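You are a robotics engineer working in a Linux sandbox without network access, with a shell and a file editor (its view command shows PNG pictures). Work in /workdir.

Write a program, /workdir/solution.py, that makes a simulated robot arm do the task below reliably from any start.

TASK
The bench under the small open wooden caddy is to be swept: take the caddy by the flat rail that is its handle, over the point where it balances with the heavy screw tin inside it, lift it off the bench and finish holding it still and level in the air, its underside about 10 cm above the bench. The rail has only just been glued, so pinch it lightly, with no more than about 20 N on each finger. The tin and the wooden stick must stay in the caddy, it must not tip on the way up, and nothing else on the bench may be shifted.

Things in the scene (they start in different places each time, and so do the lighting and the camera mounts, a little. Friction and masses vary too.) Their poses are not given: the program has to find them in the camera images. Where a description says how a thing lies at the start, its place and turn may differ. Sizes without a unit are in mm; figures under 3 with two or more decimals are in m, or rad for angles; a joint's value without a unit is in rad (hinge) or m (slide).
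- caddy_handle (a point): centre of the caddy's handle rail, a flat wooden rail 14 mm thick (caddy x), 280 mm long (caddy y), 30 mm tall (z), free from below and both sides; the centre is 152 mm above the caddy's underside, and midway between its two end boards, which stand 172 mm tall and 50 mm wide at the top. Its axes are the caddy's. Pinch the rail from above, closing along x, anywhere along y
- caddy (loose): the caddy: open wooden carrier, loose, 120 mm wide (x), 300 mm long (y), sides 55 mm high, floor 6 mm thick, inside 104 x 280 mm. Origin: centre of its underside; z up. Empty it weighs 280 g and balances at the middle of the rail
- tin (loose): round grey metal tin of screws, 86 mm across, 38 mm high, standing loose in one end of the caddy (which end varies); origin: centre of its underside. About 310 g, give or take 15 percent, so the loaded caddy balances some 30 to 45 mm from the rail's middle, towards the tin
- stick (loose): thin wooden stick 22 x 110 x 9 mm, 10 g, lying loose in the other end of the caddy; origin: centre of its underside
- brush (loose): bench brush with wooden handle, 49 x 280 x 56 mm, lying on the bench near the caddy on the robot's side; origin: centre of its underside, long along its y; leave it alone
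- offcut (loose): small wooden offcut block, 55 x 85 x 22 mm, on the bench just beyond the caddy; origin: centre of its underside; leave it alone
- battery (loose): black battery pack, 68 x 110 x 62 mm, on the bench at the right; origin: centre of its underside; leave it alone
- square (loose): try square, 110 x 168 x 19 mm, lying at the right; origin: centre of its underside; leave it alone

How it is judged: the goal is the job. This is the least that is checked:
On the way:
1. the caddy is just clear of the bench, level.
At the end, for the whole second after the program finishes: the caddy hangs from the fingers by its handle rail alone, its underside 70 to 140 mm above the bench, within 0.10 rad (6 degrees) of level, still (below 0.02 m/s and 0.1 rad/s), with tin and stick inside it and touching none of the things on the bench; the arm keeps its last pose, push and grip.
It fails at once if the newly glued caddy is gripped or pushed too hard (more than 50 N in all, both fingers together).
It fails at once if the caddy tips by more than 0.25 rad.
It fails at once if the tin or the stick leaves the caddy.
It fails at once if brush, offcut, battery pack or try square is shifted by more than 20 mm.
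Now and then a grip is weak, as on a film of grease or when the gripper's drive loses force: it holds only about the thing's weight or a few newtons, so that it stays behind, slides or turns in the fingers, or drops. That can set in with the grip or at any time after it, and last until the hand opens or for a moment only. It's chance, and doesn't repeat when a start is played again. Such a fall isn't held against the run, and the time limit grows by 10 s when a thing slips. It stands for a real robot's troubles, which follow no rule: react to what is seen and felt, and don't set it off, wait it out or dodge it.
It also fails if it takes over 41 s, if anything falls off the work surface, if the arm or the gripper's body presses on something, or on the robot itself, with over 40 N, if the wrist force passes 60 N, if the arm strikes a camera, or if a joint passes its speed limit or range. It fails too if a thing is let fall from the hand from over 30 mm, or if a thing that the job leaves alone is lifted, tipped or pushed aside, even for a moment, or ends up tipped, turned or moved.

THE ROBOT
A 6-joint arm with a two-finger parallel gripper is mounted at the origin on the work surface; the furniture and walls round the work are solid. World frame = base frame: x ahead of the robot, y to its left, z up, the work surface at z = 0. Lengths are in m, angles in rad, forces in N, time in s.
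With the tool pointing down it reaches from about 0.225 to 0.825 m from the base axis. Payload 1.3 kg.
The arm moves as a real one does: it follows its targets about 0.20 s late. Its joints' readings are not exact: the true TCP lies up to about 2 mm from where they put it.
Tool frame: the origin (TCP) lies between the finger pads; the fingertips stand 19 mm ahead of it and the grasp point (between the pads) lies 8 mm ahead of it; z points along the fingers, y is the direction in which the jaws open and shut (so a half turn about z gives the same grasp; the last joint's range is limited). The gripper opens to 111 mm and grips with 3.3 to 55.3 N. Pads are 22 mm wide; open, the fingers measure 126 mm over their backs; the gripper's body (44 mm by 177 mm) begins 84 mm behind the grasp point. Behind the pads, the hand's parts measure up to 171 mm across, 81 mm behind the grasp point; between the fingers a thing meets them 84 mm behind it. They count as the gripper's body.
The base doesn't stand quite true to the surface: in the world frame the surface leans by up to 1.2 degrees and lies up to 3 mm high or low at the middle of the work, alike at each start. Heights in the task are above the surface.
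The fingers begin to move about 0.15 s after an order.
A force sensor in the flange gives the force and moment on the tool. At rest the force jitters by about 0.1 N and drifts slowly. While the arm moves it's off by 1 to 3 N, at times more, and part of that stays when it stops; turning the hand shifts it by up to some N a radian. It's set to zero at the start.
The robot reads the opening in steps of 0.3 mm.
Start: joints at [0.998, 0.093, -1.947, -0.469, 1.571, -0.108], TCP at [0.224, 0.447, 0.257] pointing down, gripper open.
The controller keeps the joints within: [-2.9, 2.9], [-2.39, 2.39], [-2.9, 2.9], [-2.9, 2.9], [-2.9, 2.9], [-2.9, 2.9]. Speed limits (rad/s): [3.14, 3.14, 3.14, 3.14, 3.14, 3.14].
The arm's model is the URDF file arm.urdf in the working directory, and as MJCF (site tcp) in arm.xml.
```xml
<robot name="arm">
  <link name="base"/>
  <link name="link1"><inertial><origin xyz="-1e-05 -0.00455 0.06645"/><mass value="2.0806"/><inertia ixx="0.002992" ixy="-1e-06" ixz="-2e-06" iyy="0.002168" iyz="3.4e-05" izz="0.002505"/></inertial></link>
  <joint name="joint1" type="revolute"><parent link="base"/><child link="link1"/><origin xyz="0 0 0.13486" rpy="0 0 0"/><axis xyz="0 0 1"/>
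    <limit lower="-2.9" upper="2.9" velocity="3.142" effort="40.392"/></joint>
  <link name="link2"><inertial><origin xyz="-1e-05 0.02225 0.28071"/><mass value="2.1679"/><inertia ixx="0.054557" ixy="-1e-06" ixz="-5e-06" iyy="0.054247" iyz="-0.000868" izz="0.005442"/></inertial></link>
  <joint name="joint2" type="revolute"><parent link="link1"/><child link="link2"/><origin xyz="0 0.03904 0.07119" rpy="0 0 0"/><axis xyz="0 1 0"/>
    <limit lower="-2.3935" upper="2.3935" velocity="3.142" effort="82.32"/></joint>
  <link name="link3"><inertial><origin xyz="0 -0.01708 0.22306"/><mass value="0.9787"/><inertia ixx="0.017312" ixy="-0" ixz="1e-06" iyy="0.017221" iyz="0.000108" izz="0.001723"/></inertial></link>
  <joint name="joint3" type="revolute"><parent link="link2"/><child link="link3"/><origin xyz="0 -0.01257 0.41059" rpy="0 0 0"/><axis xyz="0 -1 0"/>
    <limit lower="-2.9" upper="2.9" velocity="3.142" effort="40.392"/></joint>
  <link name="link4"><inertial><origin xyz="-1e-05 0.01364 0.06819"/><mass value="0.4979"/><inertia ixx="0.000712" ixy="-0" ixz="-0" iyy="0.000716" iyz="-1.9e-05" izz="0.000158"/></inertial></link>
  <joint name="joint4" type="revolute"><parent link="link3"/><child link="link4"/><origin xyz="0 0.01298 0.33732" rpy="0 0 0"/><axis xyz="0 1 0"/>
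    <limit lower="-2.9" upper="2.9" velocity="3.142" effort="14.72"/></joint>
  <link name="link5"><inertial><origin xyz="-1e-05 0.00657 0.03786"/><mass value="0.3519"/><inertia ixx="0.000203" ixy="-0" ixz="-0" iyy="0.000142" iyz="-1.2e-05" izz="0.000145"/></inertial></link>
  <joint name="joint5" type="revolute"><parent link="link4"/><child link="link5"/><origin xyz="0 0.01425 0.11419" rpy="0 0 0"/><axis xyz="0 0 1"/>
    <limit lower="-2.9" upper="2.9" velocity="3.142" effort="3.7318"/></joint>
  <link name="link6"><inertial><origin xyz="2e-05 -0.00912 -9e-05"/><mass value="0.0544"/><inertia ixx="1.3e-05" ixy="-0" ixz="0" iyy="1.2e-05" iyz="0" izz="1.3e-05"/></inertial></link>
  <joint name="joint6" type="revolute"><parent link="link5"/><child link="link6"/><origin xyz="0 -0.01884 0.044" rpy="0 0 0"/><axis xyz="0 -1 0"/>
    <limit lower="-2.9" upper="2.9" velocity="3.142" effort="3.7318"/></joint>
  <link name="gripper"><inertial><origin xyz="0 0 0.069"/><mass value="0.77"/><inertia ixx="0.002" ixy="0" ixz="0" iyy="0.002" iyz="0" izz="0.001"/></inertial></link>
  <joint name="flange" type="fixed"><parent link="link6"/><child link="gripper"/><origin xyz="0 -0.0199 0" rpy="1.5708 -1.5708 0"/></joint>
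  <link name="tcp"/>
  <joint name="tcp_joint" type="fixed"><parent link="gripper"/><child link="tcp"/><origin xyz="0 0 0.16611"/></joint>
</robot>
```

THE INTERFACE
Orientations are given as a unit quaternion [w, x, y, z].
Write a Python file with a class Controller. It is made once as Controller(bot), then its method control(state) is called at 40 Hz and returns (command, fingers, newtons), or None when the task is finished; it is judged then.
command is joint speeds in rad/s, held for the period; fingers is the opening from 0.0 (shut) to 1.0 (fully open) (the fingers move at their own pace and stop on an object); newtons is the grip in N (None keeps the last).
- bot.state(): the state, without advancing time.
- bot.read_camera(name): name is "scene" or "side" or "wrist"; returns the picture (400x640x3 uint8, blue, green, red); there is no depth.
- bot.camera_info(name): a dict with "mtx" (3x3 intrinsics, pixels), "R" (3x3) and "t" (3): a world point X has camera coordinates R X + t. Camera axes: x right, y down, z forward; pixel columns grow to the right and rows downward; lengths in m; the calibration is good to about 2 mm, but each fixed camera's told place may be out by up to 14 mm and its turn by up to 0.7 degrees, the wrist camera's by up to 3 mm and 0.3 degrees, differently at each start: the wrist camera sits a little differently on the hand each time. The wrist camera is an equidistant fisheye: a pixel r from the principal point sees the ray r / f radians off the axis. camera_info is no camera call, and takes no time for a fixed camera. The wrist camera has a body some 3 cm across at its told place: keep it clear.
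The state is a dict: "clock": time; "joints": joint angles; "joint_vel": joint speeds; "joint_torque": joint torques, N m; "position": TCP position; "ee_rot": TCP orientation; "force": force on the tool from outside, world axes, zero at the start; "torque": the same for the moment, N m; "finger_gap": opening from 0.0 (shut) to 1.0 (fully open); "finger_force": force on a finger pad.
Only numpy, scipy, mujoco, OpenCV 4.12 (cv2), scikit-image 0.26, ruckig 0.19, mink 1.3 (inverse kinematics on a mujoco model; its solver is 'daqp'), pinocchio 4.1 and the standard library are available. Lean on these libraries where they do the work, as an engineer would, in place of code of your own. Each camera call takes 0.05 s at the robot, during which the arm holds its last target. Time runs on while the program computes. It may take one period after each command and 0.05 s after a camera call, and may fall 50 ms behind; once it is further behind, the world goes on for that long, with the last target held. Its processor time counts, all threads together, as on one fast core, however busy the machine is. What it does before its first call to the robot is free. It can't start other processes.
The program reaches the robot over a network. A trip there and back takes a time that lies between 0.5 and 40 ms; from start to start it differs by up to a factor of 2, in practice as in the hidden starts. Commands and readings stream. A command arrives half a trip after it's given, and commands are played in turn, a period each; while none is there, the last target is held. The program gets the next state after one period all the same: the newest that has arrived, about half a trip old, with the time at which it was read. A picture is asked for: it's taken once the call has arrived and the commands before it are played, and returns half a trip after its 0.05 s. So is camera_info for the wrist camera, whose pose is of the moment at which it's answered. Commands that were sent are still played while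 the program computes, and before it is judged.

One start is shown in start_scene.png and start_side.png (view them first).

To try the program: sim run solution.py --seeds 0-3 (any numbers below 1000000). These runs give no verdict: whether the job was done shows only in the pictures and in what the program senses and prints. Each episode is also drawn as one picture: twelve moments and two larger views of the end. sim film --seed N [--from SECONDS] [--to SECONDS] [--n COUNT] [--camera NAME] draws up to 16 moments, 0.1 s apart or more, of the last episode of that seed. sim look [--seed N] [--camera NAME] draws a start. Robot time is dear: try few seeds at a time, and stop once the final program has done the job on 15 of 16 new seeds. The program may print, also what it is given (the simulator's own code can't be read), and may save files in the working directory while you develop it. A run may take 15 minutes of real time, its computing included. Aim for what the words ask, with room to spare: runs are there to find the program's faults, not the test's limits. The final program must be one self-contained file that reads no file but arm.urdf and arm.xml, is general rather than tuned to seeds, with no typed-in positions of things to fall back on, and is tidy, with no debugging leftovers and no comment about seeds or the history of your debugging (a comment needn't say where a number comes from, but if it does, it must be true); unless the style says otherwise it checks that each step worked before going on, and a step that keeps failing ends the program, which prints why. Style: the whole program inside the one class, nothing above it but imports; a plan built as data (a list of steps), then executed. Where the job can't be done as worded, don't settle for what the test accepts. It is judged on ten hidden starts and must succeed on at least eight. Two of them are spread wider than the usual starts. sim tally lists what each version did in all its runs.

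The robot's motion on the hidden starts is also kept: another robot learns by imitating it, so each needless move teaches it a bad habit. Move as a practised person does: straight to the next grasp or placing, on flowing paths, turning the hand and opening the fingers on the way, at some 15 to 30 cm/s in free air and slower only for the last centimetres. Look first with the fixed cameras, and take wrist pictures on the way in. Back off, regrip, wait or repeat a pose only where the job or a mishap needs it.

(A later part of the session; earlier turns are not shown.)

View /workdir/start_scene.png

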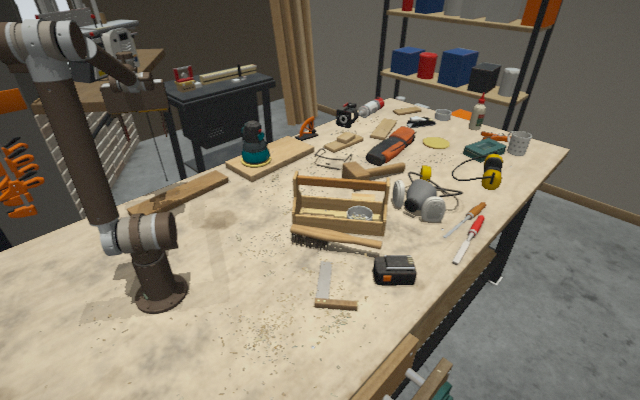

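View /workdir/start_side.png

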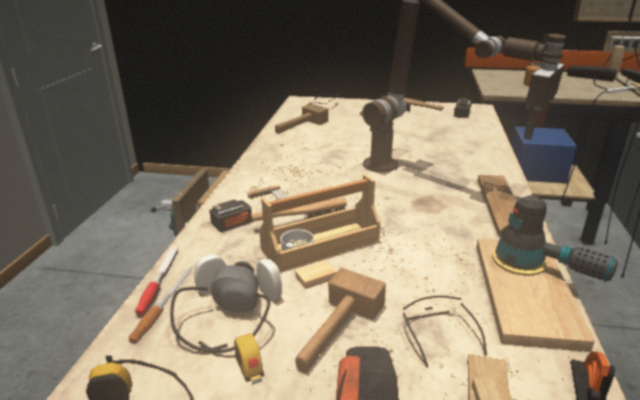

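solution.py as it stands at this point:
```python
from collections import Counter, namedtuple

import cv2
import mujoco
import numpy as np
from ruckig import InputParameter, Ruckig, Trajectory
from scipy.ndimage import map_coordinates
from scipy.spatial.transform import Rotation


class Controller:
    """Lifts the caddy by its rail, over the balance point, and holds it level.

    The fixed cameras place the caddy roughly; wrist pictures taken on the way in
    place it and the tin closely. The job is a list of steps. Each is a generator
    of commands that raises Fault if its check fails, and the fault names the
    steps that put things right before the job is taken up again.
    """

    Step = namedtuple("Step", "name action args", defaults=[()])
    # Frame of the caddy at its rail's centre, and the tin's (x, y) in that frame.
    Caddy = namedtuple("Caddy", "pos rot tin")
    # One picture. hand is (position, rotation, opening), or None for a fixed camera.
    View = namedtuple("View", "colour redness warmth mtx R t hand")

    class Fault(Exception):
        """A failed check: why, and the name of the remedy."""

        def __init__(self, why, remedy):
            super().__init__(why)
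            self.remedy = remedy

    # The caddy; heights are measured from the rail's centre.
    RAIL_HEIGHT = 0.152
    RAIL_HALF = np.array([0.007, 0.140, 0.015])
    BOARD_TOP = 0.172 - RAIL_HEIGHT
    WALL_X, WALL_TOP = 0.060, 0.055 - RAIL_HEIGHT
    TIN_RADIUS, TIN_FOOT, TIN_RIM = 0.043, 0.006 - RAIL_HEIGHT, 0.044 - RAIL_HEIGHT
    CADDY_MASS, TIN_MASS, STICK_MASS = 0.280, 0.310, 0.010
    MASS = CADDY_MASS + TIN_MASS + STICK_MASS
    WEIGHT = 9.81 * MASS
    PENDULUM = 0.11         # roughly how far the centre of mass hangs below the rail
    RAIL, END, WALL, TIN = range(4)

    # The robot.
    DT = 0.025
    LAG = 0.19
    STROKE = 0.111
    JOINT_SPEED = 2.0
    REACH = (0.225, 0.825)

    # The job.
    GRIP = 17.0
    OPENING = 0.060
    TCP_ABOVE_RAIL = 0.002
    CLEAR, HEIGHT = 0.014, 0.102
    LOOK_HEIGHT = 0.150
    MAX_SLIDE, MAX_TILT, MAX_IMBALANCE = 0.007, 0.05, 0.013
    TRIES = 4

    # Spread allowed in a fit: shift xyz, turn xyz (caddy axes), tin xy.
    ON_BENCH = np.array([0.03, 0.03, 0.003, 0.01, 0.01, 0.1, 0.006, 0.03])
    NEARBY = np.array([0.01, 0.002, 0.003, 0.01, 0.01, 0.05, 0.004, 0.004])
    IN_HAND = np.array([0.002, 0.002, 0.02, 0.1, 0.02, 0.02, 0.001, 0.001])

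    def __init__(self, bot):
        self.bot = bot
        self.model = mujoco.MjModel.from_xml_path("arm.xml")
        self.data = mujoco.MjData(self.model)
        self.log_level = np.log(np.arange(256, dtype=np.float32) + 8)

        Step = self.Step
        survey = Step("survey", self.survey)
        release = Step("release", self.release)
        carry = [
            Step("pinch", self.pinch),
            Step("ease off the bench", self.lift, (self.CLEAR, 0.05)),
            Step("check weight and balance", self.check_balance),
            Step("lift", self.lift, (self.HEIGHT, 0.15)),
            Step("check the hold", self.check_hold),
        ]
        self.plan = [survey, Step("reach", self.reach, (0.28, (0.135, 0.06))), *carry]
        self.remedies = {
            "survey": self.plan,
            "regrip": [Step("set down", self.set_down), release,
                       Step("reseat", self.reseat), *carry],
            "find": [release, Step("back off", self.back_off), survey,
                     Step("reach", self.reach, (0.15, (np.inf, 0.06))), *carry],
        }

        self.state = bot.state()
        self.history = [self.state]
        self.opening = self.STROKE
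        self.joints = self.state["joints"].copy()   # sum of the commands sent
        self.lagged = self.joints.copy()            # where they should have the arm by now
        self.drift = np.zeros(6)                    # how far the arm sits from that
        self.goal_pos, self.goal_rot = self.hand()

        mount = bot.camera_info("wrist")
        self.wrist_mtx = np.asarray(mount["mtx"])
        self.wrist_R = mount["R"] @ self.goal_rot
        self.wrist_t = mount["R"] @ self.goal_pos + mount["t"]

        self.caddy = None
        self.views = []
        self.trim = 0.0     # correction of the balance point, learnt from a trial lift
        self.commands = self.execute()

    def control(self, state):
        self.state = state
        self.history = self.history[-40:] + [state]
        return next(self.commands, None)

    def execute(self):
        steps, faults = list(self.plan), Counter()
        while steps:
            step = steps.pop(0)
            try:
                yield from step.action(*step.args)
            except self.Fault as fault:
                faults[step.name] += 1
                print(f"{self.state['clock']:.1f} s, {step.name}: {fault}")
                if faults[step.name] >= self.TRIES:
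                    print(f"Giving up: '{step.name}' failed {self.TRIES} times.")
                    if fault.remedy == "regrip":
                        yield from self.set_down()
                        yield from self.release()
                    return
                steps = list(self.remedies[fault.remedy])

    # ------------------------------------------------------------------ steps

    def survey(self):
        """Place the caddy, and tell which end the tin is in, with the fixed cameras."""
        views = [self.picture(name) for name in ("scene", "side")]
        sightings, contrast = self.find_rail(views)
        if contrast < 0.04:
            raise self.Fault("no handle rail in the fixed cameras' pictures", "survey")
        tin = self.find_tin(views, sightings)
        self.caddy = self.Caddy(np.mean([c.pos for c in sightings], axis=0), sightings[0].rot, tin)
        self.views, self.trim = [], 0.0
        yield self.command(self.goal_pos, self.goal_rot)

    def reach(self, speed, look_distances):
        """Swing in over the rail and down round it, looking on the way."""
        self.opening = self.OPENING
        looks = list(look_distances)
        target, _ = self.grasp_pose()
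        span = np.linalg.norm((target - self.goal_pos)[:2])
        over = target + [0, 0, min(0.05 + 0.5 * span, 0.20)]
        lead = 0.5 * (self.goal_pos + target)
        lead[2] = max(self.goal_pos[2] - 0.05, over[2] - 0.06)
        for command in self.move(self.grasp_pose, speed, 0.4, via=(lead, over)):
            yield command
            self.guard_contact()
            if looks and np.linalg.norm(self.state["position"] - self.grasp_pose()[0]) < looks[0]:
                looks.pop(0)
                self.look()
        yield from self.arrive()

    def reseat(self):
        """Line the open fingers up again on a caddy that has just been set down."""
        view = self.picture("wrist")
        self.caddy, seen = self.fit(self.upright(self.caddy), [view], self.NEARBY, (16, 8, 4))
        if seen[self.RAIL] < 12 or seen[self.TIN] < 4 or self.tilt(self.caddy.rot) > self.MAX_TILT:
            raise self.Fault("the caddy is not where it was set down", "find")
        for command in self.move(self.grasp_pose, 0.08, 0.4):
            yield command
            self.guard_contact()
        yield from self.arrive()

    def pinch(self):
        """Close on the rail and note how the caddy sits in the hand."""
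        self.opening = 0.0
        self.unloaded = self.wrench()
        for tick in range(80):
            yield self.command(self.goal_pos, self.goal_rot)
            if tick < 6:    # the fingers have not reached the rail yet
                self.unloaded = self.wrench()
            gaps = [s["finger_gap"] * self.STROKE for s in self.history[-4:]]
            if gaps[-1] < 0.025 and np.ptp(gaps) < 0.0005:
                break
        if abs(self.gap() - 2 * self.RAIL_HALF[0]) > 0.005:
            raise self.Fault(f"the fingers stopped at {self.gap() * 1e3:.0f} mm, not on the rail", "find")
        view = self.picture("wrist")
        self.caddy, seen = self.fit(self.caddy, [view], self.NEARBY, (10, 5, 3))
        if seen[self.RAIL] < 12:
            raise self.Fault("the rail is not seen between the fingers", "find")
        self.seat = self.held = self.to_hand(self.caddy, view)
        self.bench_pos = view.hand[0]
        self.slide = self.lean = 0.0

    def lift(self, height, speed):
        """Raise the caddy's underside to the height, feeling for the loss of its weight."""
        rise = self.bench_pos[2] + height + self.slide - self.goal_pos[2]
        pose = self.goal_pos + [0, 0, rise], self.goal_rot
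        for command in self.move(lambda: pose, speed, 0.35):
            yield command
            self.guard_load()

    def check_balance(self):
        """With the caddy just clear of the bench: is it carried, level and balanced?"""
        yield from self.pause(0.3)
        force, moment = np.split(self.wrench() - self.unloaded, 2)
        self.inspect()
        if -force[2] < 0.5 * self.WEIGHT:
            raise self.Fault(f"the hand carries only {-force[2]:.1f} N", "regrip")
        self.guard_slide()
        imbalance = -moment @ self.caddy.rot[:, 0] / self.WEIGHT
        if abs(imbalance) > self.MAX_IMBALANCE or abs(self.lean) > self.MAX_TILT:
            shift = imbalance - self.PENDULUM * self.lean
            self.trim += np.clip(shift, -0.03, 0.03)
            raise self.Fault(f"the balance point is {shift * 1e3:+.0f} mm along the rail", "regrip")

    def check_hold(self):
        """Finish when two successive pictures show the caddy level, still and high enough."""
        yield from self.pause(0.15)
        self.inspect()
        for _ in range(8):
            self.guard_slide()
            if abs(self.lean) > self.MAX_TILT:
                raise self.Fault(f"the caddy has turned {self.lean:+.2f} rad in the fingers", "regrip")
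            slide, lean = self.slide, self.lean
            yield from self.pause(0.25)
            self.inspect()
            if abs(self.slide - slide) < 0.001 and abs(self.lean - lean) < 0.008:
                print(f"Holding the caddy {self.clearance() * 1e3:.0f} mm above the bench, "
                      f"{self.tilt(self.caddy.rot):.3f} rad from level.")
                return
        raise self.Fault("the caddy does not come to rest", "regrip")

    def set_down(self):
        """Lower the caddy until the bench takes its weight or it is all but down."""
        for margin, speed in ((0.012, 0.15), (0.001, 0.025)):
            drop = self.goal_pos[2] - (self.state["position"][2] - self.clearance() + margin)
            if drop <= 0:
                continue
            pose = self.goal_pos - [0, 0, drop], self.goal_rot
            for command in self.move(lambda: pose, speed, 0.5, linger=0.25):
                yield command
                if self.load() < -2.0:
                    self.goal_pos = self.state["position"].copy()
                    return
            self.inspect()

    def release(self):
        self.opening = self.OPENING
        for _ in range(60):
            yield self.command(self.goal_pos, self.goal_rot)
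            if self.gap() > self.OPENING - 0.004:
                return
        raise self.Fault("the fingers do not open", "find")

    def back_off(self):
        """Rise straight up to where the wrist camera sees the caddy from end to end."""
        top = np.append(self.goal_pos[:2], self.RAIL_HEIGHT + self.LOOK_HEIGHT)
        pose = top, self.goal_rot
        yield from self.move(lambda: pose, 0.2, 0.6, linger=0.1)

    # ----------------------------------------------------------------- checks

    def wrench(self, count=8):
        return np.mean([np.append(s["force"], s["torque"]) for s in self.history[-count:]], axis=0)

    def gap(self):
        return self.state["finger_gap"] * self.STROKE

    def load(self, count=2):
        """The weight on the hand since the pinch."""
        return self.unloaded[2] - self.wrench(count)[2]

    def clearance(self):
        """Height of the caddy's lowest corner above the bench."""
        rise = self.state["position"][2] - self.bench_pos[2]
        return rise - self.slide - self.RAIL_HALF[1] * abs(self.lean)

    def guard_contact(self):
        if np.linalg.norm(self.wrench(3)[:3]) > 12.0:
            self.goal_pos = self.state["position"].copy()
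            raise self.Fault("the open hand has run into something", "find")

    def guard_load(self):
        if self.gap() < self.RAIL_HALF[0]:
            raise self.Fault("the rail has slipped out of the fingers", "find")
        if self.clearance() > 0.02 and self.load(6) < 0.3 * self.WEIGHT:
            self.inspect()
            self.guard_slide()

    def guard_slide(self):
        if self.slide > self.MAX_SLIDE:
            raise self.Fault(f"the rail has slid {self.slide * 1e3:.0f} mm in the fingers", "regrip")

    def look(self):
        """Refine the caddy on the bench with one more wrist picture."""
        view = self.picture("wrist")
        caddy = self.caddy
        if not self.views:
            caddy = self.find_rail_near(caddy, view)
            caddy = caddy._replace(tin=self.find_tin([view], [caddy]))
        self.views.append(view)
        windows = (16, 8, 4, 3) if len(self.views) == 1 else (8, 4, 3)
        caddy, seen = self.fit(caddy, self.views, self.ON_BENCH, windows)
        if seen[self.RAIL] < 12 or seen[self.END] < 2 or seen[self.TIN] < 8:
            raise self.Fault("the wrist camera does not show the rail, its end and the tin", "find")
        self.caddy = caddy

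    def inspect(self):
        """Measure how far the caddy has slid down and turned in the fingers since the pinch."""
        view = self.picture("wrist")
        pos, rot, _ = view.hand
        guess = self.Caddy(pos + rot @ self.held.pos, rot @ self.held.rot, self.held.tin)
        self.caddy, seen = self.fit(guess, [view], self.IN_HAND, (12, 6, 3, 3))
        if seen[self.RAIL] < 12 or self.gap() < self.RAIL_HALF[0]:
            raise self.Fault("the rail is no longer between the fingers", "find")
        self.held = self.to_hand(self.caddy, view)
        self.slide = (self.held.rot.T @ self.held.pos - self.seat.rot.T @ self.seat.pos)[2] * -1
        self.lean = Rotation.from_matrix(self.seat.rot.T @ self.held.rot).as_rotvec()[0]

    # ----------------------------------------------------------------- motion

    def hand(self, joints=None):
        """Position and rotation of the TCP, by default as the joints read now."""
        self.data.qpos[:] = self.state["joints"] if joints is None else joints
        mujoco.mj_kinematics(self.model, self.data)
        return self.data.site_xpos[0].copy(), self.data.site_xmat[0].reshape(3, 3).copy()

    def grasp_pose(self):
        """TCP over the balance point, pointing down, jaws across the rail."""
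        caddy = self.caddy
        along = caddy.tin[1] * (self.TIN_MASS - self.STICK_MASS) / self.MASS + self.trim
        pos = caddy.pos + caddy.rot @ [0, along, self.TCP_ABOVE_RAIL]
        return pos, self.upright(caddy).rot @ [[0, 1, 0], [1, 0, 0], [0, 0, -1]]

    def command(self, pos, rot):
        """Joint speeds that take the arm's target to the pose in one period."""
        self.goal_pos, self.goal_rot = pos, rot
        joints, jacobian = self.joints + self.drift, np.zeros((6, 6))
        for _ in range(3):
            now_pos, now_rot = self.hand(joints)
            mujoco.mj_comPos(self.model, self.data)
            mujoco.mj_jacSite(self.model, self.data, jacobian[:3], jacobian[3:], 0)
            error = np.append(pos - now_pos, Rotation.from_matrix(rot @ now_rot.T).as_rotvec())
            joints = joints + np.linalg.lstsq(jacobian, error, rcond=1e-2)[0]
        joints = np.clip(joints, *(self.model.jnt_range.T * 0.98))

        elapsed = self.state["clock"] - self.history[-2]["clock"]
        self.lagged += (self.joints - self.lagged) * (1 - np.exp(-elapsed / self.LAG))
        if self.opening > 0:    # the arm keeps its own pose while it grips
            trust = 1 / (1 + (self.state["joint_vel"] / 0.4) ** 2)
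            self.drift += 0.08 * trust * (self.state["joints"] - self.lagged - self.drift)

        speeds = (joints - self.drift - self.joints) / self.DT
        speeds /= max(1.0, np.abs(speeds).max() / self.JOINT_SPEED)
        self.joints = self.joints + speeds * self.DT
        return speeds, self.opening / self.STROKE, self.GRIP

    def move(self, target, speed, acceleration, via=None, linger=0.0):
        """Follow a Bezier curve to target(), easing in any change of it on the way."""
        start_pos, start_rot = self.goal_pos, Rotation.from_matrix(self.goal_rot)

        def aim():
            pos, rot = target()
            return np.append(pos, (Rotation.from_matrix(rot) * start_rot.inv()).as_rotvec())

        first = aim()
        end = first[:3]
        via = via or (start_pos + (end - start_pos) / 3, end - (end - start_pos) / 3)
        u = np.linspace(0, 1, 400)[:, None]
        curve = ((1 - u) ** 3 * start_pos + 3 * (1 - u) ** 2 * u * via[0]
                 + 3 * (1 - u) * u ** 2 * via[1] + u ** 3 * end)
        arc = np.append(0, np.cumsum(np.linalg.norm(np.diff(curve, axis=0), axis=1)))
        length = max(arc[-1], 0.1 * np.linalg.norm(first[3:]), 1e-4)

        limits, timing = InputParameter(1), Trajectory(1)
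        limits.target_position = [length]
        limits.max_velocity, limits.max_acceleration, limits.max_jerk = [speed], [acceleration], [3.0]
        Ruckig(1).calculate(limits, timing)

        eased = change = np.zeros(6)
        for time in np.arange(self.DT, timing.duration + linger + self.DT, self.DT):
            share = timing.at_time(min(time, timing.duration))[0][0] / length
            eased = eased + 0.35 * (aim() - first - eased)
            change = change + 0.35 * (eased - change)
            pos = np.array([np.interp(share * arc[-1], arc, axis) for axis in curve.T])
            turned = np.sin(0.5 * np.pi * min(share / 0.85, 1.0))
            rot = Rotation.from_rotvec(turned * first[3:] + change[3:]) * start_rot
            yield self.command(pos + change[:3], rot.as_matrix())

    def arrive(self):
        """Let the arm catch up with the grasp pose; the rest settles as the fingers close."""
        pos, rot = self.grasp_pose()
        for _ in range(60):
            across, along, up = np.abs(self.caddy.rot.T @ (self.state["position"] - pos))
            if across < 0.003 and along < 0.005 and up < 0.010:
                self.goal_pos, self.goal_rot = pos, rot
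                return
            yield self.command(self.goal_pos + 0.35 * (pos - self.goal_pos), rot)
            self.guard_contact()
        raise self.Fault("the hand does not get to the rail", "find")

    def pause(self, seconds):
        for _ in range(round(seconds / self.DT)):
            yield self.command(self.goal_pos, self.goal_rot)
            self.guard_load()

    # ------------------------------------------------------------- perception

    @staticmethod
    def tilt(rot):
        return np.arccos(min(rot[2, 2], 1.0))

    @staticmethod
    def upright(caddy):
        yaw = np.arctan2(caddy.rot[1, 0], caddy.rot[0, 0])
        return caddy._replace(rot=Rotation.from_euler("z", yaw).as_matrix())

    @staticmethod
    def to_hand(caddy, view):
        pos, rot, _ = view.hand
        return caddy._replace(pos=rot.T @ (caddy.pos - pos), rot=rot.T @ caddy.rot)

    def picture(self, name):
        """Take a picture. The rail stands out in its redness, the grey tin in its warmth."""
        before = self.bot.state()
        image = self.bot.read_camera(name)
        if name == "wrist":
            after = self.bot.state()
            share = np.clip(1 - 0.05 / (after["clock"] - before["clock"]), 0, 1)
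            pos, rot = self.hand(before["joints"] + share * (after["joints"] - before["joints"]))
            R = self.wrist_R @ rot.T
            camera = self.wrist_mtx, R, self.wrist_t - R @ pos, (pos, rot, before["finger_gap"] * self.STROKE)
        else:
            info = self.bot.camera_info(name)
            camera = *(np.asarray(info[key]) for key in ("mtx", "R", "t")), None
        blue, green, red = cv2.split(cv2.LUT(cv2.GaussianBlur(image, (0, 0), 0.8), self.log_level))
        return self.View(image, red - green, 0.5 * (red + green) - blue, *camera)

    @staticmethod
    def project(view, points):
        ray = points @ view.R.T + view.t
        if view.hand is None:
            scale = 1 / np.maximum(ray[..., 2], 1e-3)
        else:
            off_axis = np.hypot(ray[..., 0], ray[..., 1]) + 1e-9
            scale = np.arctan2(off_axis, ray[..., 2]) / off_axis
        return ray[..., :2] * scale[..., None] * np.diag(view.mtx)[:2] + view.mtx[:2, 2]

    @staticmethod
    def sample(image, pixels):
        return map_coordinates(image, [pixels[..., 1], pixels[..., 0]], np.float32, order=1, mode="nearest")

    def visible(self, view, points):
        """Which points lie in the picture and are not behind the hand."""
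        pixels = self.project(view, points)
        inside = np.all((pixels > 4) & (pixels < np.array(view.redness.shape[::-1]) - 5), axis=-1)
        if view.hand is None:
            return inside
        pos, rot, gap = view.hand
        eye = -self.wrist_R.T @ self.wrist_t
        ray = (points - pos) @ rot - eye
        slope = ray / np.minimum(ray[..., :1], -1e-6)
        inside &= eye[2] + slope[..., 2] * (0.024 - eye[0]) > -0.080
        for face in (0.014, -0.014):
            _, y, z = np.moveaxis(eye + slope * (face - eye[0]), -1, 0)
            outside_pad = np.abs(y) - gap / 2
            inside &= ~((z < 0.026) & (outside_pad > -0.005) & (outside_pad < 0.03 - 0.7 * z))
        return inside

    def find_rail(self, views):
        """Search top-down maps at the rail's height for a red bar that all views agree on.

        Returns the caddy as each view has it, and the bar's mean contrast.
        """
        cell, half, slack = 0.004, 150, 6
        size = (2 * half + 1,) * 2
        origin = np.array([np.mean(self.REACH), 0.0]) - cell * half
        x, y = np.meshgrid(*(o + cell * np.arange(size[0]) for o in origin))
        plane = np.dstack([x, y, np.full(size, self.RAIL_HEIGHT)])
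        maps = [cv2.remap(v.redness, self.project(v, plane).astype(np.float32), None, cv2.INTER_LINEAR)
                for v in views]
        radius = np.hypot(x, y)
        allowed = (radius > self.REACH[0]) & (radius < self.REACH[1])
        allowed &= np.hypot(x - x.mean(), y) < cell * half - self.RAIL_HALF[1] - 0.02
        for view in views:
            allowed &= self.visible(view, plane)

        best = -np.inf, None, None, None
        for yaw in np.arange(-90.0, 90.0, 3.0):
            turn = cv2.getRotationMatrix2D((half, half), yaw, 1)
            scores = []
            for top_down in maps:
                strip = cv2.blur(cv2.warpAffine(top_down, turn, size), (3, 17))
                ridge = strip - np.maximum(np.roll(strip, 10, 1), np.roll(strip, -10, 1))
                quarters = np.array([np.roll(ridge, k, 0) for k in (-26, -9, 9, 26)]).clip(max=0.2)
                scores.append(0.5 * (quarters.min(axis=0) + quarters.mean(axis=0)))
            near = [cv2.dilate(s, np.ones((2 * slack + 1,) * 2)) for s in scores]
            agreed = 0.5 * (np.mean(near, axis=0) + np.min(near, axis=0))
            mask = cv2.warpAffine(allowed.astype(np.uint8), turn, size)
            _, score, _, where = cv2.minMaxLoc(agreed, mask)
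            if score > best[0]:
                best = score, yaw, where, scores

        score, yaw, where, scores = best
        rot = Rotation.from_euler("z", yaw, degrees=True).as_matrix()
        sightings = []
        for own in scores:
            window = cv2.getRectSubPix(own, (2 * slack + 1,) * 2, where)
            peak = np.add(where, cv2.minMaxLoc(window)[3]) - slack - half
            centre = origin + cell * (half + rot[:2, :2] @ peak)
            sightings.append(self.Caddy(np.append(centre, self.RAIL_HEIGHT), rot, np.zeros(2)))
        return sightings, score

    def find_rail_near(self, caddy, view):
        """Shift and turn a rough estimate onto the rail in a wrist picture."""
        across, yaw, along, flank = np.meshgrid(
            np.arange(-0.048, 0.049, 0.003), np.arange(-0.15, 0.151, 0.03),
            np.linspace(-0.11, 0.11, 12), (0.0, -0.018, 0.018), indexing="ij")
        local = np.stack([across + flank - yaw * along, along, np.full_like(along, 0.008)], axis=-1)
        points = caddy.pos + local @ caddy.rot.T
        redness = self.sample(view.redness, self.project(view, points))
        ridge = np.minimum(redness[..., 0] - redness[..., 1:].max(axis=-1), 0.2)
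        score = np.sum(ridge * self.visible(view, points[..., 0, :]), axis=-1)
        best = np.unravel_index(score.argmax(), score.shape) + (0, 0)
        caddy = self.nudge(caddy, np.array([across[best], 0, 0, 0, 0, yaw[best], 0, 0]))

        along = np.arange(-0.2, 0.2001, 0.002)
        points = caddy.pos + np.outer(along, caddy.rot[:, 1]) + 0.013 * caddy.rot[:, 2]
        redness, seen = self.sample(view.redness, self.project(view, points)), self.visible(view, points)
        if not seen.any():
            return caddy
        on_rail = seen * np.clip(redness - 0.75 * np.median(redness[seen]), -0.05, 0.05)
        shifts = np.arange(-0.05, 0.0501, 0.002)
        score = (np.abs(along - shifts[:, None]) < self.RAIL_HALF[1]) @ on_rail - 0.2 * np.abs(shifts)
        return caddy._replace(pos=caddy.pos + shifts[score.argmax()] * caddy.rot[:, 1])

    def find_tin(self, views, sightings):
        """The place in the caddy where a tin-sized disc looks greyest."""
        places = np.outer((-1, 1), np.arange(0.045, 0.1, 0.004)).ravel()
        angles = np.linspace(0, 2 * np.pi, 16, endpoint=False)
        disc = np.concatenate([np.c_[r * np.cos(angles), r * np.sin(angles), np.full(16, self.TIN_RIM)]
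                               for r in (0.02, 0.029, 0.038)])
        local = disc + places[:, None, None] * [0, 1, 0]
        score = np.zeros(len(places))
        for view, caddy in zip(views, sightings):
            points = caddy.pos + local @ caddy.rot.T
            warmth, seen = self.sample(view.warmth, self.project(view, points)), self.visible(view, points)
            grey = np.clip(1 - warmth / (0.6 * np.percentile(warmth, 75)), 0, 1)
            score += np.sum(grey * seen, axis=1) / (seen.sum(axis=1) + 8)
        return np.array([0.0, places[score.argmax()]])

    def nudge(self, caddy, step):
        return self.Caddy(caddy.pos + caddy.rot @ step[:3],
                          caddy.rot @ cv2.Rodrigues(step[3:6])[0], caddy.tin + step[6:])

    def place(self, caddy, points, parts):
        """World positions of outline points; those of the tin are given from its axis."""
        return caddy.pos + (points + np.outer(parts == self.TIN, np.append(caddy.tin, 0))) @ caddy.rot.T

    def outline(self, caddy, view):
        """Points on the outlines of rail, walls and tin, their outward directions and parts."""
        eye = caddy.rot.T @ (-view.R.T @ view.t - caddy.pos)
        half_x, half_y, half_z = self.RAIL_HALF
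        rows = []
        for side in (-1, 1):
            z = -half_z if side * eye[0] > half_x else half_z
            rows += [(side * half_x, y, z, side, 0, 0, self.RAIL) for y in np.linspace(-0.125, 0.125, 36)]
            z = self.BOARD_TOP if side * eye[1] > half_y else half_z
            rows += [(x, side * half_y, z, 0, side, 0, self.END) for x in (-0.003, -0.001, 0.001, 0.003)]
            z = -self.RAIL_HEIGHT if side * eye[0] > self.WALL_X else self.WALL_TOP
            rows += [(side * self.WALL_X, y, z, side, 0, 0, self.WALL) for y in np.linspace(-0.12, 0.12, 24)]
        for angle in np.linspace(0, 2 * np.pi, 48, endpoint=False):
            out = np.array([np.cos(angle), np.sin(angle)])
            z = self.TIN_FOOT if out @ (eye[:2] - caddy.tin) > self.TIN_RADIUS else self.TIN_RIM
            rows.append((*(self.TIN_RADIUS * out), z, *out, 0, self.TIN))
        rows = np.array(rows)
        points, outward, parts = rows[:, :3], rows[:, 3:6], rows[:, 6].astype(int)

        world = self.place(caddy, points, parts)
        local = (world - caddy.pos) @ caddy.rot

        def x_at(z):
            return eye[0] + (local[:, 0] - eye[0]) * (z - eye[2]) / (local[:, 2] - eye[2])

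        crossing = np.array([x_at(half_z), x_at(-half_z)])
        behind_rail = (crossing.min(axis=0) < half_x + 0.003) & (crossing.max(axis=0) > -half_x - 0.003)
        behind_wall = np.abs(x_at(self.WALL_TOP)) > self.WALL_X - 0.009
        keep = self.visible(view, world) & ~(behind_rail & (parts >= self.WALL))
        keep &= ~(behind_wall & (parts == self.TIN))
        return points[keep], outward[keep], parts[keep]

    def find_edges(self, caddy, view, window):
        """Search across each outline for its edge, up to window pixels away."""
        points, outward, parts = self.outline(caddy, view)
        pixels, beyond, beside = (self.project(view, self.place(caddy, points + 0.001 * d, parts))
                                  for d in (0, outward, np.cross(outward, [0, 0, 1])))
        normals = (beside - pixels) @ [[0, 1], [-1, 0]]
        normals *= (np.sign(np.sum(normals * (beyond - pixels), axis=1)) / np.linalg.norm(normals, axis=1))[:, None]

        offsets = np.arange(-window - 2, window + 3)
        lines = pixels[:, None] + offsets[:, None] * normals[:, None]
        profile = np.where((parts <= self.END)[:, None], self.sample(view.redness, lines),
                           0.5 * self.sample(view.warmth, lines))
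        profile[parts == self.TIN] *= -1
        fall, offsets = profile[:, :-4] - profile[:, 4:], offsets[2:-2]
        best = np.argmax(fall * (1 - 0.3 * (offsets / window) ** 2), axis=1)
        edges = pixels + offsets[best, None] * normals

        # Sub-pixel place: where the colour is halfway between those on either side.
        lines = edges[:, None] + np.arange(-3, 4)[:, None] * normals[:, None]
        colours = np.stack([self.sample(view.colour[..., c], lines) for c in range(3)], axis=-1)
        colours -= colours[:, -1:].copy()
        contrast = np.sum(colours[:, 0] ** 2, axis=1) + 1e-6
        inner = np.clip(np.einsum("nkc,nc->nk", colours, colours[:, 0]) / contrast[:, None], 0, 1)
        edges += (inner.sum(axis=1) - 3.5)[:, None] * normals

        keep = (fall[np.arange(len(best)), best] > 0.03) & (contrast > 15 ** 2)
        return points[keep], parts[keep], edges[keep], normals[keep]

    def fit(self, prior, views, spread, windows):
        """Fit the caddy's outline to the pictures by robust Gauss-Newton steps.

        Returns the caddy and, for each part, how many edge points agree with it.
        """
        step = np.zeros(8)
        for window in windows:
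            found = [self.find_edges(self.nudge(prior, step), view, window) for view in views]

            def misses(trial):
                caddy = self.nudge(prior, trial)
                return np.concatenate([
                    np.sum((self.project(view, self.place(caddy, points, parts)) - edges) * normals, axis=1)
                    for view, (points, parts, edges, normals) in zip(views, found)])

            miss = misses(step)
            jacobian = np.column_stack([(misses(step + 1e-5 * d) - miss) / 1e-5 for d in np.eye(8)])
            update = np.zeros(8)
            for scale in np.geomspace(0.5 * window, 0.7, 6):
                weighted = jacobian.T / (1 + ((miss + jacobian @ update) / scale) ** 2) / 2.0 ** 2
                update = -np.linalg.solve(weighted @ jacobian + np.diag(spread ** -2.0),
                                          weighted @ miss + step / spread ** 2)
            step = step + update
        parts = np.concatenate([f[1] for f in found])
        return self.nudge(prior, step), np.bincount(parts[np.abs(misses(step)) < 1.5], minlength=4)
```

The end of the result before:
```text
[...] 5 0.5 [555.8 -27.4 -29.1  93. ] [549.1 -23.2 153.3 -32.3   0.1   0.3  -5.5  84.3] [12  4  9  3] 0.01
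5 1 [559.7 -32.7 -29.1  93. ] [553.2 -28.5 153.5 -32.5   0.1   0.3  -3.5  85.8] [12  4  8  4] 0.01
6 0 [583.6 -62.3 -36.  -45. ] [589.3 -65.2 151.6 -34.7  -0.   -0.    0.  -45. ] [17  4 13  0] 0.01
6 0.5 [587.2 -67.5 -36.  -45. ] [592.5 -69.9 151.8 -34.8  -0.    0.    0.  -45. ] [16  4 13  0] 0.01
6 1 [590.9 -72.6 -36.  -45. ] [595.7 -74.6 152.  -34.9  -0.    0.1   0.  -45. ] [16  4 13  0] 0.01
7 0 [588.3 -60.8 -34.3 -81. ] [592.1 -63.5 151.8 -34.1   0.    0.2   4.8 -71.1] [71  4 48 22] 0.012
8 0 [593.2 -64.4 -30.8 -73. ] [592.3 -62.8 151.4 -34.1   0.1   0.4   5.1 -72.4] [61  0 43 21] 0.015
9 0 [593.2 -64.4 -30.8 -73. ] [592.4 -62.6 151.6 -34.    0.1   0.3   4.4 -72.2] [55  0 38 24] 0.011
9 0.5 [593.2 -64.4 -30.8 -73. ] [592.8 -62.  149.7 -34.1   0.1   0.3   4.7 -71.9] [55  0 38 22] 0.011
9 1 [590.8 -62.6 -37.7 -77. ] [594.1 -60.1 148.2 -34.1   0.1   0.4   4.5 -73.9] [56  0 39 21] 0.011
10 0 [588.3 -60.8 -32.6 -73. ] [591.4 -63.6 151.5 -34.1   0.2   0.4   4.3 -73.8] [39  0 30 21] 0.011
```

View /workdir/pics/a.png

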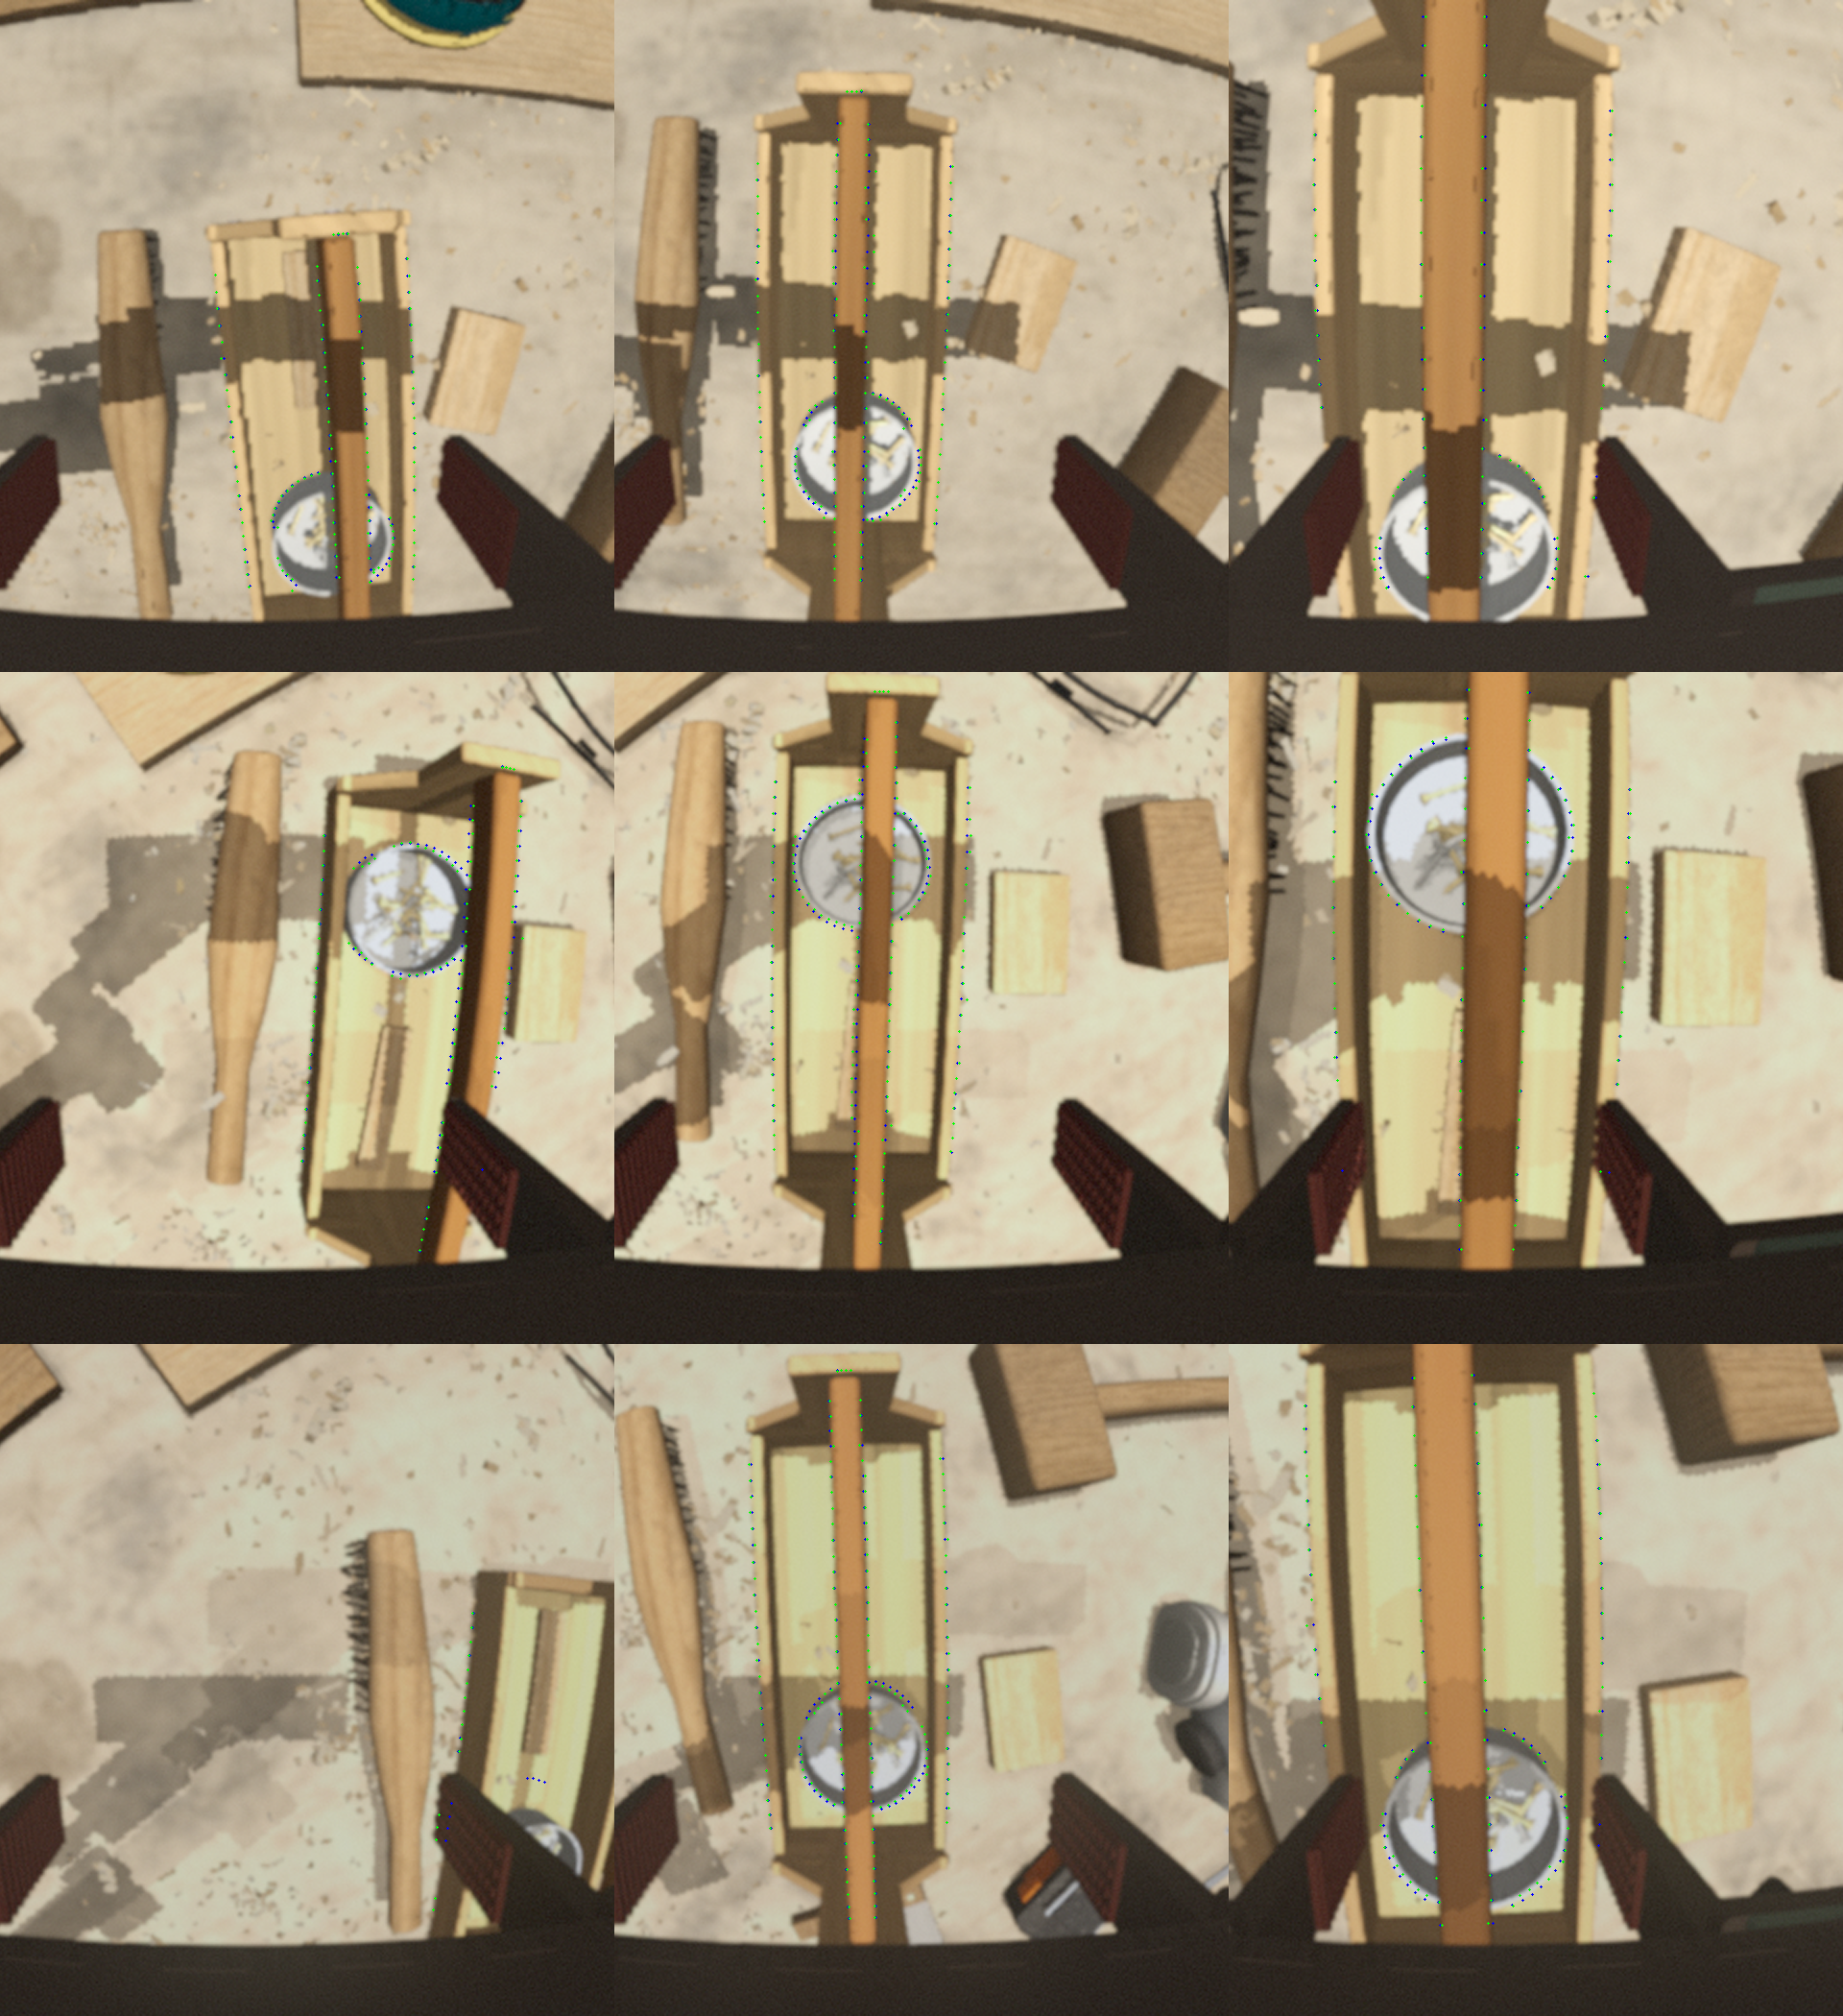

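```bash
cd /workdir; python3 - <<'E'
s=open('solution.py').read()
def rep(a,b):
    global s
    assert s.count(a)==1,a
    s=s.replace(a,b)
rep("""            z = self.BOARD_TOP if side * eye[1] > half_y else half_z
            rows += [(x, side * half_y, z, 0, side, 0, self.END) for x in (-0.003, -0.001, 0.001, 0.003)]
""","""            rows += [(x, side * half_y, self.BOARD_TOP, 0, side, 0, self.END)
                     for x in np.linspace(-0.003, 0.003, 4)]
""")
rep("for face in (0.014, -0.014):","for face in np.linspace(-0.014, 0.014, 5):")
a=s.index("    def look(self):");b=s.index("    def inspect(")
s=s[:a]+'''    def look(self, rough, views):
        """Place the caddy and its tin from wrist pictures; say whether they showed enough."""
        caddy = self.find_rail_near(rough, views)
        caddy = caddy._replace(tin=self.find_tin(views, [caddy] * len(views)))
        caddy, seen = self.fit(caddy, views, self.ON_BENCH, (16, 8, 4, 3))
        enough = seen[self.RAIL] >= 20 and seen[self.END] >= 2 and seen[self.TIN] >= 10
        if enough:
            self.caddy = caddy
        return enough

'''+s[b:]
rep("""        looks = list(look_distances)
""","""        looks, rough, views = list(look_distances), self.caddy, []
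""")
rep("""                self.look()
""","""                views.append(self.picture("wrist"))
                if not self.look(rough, views) and not looks:
                    raise self.Fault("the wrist camera does not show the rail, its end and the tin", "find")
""")
rep("        self.views, self.trim = [], 0.0\n","        self.trim = 0.0\n")
rep("        self.views = []\n","")
a=s.index("    def find_rail_near(");b=s.index("    def find_tin(")
s=s[:a]+'''    def find_rail_near(self, caddy, views):
        """Shift and turn a rough estimate onto the rail in wrist pictures: across it, then along."""
        across, yaw, along, flank = np.meshgrid(
            np.arange(-0.048, 0.049, 0.004), np.arange(-0.15, 0.151, 0.03),
            np.linspace(-0.11, 0.11, 12), (0.0, -0.02, 0.02), indexing="ij")
        local = np.stack([across + flank - yaw * along, along, np.full_like(along, 0.008)], axis=-1)
        points = caddy.pos + local @ caddy.rot.T
        score = 0.0
        for view in views:
            redness = self.sample(view.redness, self.project(view, points))
            ridge = np.minimum(redness[..., 0] - redness[..., 1:].max(axis=-1), 0.2)
            score += np.sum(ridge * self.visible(view, points[..., 0, :]), axis=-1)
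        best = np.unravel_index(score.argmax(), score.shape) + (0, 0)
        caddy = self.nudge(caddy, np.array([across[best], 0, 0, 0, 0, yaw[best], 0, 0]))

        along, shifts = np.arange(-0.2, 0.201, 0.002), np.arange(-0.05, 0.051, 0.002)
        local = np.stack(np.broadcast_arrays([-0.004, 0.0, 0.004], along[:, None], 0.013), axis=-1)
        points = caddy.pos + local @ caddy.rot.T
        score = -0.2 * np.abs(shifts)
        for view in views:
            redness = self.sample(view.redness, self.project(view, points)).max(axis=1)
            seen = self.visible(view, points[:, 1])
            if seen.any():
                on_rail = seen * np.clip(redness - 0.75 * np.median(redness[seen]), -0.05, 0.05)
                score += (np.abs(along - shifts[:, None]) < self.RAIL_HALF[1]) @ on_rail
        return caddy._replace(pos=caddy.pos + shifts[score.argmax()] * caddy.rot[:, 1])

'''+s[b:]
rep("""            after = self.bot.state()
            share = np.clip(1 - 0.05 / (after["clock"] - before["clock"]), 0, 1)
            pos, rot = self.hand(before["joints"] + share * (after["joints"] - before["joints"]))
""","""            after = self.bot.state()
            # The picture dates from the start of the call's 0.05 s at the robot.
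            span = max(after["clock"] - before["clock"], 0.05)
            pos, rot = self.hand(after["joints"] + 0.05 / span * (before["joints"] - after["joints"]))
""")
open('solution.py','w').write(s)
E
cat > dev/hook.py <<'E'

Base=Controller
import pickle,time
class Controller(Base):
    MODE=None
    def __init__(s,bot):
        s.L=dict(states=[],pics=[],cmd=[],fits=[]);super().__init__(bot)
    def desc(s,k): return np.r_[k.pos*1e3,Rotation.from_matrix(k.rot).as_euler('ZXY',degrees=True),k.tin*1e3].round(1).tolist()
    def picture(s,n):
        v=super().picture(n);s.L['pics'].append((n,s.state['clock'],v.colour,v.mtx,v.R,v.t,v.hand));return v
    def find_rail(s,v):
        r=super().find_rail(v);print('rail',round(r[1],3),[s.desc(k)[:4] for k in r[0]]);return r
    def survey(s):
        yield from super().survey();print('survey',s.desc(s.caddy))
    def fit(s,p,v,sp,w):
        k,seen=super().fit(p,v,sp,w);s.L['fits'].append((len(s.L['pics'])-1,tuple(k)))
        if sp is not s.IN_HAND: print('%.2f fit'%s.state['clock'],s.desc(k),seen,'hand',(k.rot.T@(v[-1].hand[0]-k.pos)*1e3).round(1))
        s.seen=seen;return k,seen
    def inspect(s):
        super().inspect();w=s.wrench()-s.unloaded
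        print('%.2f insp slide %.1f lean %.3f clear %.0f'%(s.state['clock'],s.slide*1e3,s.lean,s.clearance()*1e3),s.seen,'F',w[:3].round(1),'imb %.1f'%(-w[3:]@s.caddy.rot[:,0]/s.WEIGHT*1e3),'ff %.1f gap %.1f'%(s.state['finger_force'],s.gap()*1e3))
    def inject(s,r): return r
    def control(s,st):
        r=super().control(st);s.L['states'].append(st)
        if r is None:
            s.L['mount']=(s.wrist_R,s.wrist_t);pickle.dump(s.L,open('/workdir/data/r_%d.pkl'%int(time.time()*1000),'wb'));return r
        r=s.inject(r);s.L['cmd'].append((r,s.goal_pos.copy(),s.drift.copy()));return r
E
cat > dev/mk.sh <<'E'
cd /workdir; cat solution.py dev/hook.py $1 > dev/run.py
E
sh dev/mk.sh; sim run dev/run.py --seeds 3-5
```

```text
seed 3: ran (7.85 s, 0.19 s of it while the program computed)
  peaks (forces smoothed over 0.04 s; joint_speed as a share of its limit): {'wrist_N': 6.58, 'joint_speed': 0.34}
  printed:
    rail 0.189 [[518.3, 63.6, 152.0, 6.0], [520.0, 47.7, 152.0, 6.0]]
    survey [519.1, 55.7, 152.0, 6.0, 0.0, 0.0, 0.0, -77.0]
    2.57 fit [520.4, 45.5, 153.3, 5.2, 0.1, -0.4, 4.2, -78.8] [47  4 38 21] hand [-30.8  27.3 117.1]
    2.95 fit [520.6, 45.5, 153.6, 5.3, 0.1, -0.4, 3.8, -78.8] [97  4 73 48] hand [ -2.1 -32.   61.2]
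    4.03 fit [520.7, 45.5, 154.8, 5.2, 0.2, -0.3, 2.6, -78.9] [19  0 34  7] hand [  0.1 -33.6  -3.9]
    4.85 insp slide -0.1 lean 0.006 clear 3 [17  0 33  7] F [-0.2  0.6 -6.3] imb -7.2 ff 17.0 gap 14.0
    6.20 insp slide -1.1 lean 0.008 clear 96 [22  0 30  8] F [ 0.2  0.4 -6. ] imb -12.8 ff 17.0 gap 14.0
    6.50 insp slide -0.8 lean 0.010 clear 96 [23  0 31  8] F [ 0.3  0.3 -6.1] imb -11.8 ff 17.0 gap 14.0
    Holding the caddy 96 mm above the bench, 0.014 rad from level.
seed 4: ran (15.88 s, 0.17 s of it while the program computed)
  peaks (forces smoothed over 0.04 s; joint_speed as a share of its limit): {'wrist_N': 6.17, 'joint_speed': 0.21}
  printed:
    rail 0.114 [[600.0, -39.7, 152.0, -36.0], [581.5, -85.6, 152.0, -36.0]]
    survey [590.8, -62.6, 152.0, -36.0, 0.0, 0.0, 0.0, -61.0]
    2.96 fit [589.9, -65.0, 151.9, -34.4, 0.0, 0.2, 6.4, -70.0] [25  4 37 20] hand [-65.   -2.1 113.9]
    3.33 fit [590.3, -65.1, 151.4, -34.1, 0.2, 0.3, 5.9, -70.4] [71  4 68 38] hand [ -6.4 -30.1  60.7]
    4.38 fit [587.8, -64.1, 152.0, -33.9, 0.1, 0.4, 3.7, -72.7] [24  0 32  7] hand [  0.2 -27.8  -2.5]
    5.21 insp slide 0.5 lean 0.004 clear 2 [24  0 33  7] F [ 0.2  0.6 -5.7] imb -16.8 ff 17.0 gap 14.0
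    5.2 s, check weight and balance: the balance point is -17 mm along the rail
    5.74 insp slide 0.6 lean 0.006 clear 7 [26  0 33  6] F [ 0.1  0.5 -5.7] imb -13.5 ff 17.0 gap 14.0
    6.67 insp slide 0.4 lean 0.006 clear -1 [26  0 33  7] F [ 0.1  0.3 -4.7] imb -5.9 ff 17.0 gap 14.0
    7.19 fit [588.2, -66.2, 151.3, -33.6, 0.3, 0.3, 3.2, -71.9] [36  0 30 17] hand [ -0.1 -30.8  -2.8]
    8.44 fit [587.7, -66.5, 151.5, -33.5, 0.3, 0.3, 3.7, -73.7] [26  0 35  9] hand [  0.1 -53.5   2.5]
    9.37 insp slide 2.9 lean 0.011 clear 9 [26  0 35 10] F [-0.4 -1.  -5.4] imb 16.2 ff 17.0 gap 14.0
    9.4 s, check weight and balance: the balance point is +15 mm along the rail
    10.20 insp slide 2.7 lean 0.006 clear 5 [26  0 35 10] F [-0.8 -0.5 -5.4] imb 19.0 ff 17.0 gap 14.0
    10.72 fit [589.3, -66.7, 152.4, -33.4, 0.3, 0.3, 5.6, -71.2] [35  0 32 15] hand [ -0.8 -53.3   8.2]
    11.95 fit [589.9, -67.4, 151.9, -33.3, 0.3, 0.4, 5.5, -72.2] [26  0 34  6] hand [  0.2 -36.2   3.3]
    12.88 insp slide 0.3 lean 0.002 clear 13 [25  0 35  7] F [ 0.1 -0.4 -5.5] imb -2.6 ff 17.0 gap 14.0
    14.22 insp slide 0.7 lean 0.004 clear 101 [25  0 31  6] F [ 0.3  0.  -5.6] imb -2.9 ff 17.0 gap 14.0
    14.53 insp slide 0.4 lean 0.004 clear 102 [25  0 31  7] F [ 0.4  0.3 -5.8] imb -5.7 ff 17.0 gap 14.0
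    Holding the caddy 102 mm above the bench, 0.009 rad from level.
seed 5: ran (12.55 s, 0.17 s of it while the program computed)
  peaks (forces smoothed over 0.04 s; joint_speed as a share of its limit): {'wrist_N': 6.11, 'joint_speed': 0.19}
  printed:
    rail 0.158 [[560.0, 39.3, 152.0, -33.0], [542.4, 26.8, 152.0, -33.0]]
    survey [551.2, 33.0, 152.0, -33.0, 0.0, 0.0, 0.0, 93.0]
    2.53 fit [572.8, 53.8, 153.3, -34.8, -0.0, 0.2, -1.7, 72.8] [17  4 33 23] hand [-71.3  29.9 117.7]
    2.93 fit [573.2, 53.5, 153.9, -34.3, 0.0, 0.3, -3.5, 74.0] [62  8 61 43] hand [-10.7  17.8  55.2]
    4.48 fit [574.7, 52.0, 154.4, -34.4, 0.1, 0.3, -4.7, 73.6] [17  4 20 31] hand [-0.5 37.1  3.6]
    5.43 insp slide -0.8 lean 0.005 clear 14 [16  4 20 31] F [ 0.5  0.1 -6.2] imb -18.3 ff 17.0 gap 14.0
    5.4 s, check weight and balance: the balance point is -19 mm along the rail
    6.03 insp slide 0.5 lean 0.025 clear 12 [18  3 20 32] F [-0.1  0.3 -5.6] imb -15.4 ff 17.0 gap 14.0
    6.81 insp slide -0.0 lean 0.010 clear 6 [16  4 19 33] F [ 0.5 -0.4 -5.3] imb -6.7 ff 17.0 gap 14.0
    7.34 fit [573.9, 50.3, 156.5, -34.6, -0.1, 0.2, -1.1, 76.0] [31  4 18 31] hand [-0.7 38.5  8.5]
    8.59 fit [574.9, 49.6, 155.9, -34.4, -0.1, 0.3, -0.7, 76.1] [22  0 24 28] hand [-0.7 17.6  4.4]
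    9.54 insp slide 0.6 lean 0.002 clear 14 [22  0 24 26] F [-0.3 -0.4 -5.5] imb 10.1 ff 17.0 gap 14.0
    10.89 insp slide 1.7 lean 0.009 clear 100 [22  0 24 24] F [-0.2 -0.1 -5.2] imb 10.0 ff 17.0 gap 14.0
    11.19 insp slide 1.6 lean 0.010 clear 101 [23  0 22 27] F [ 0.1 -0.2 -5.8] imb 6.3 ff 17.0 gap 14.0
    Holding the caddy 101 mm above the bench, 0.007 rad from level.
seed 3 drawn, picture: /workdir/pics/film_14_3.png
seed 4 drawn, picture: /workdir/pics/film_14_4.png
seed 5 drawn, picture: /workdir/pics/film_14_5.png
3 run
```

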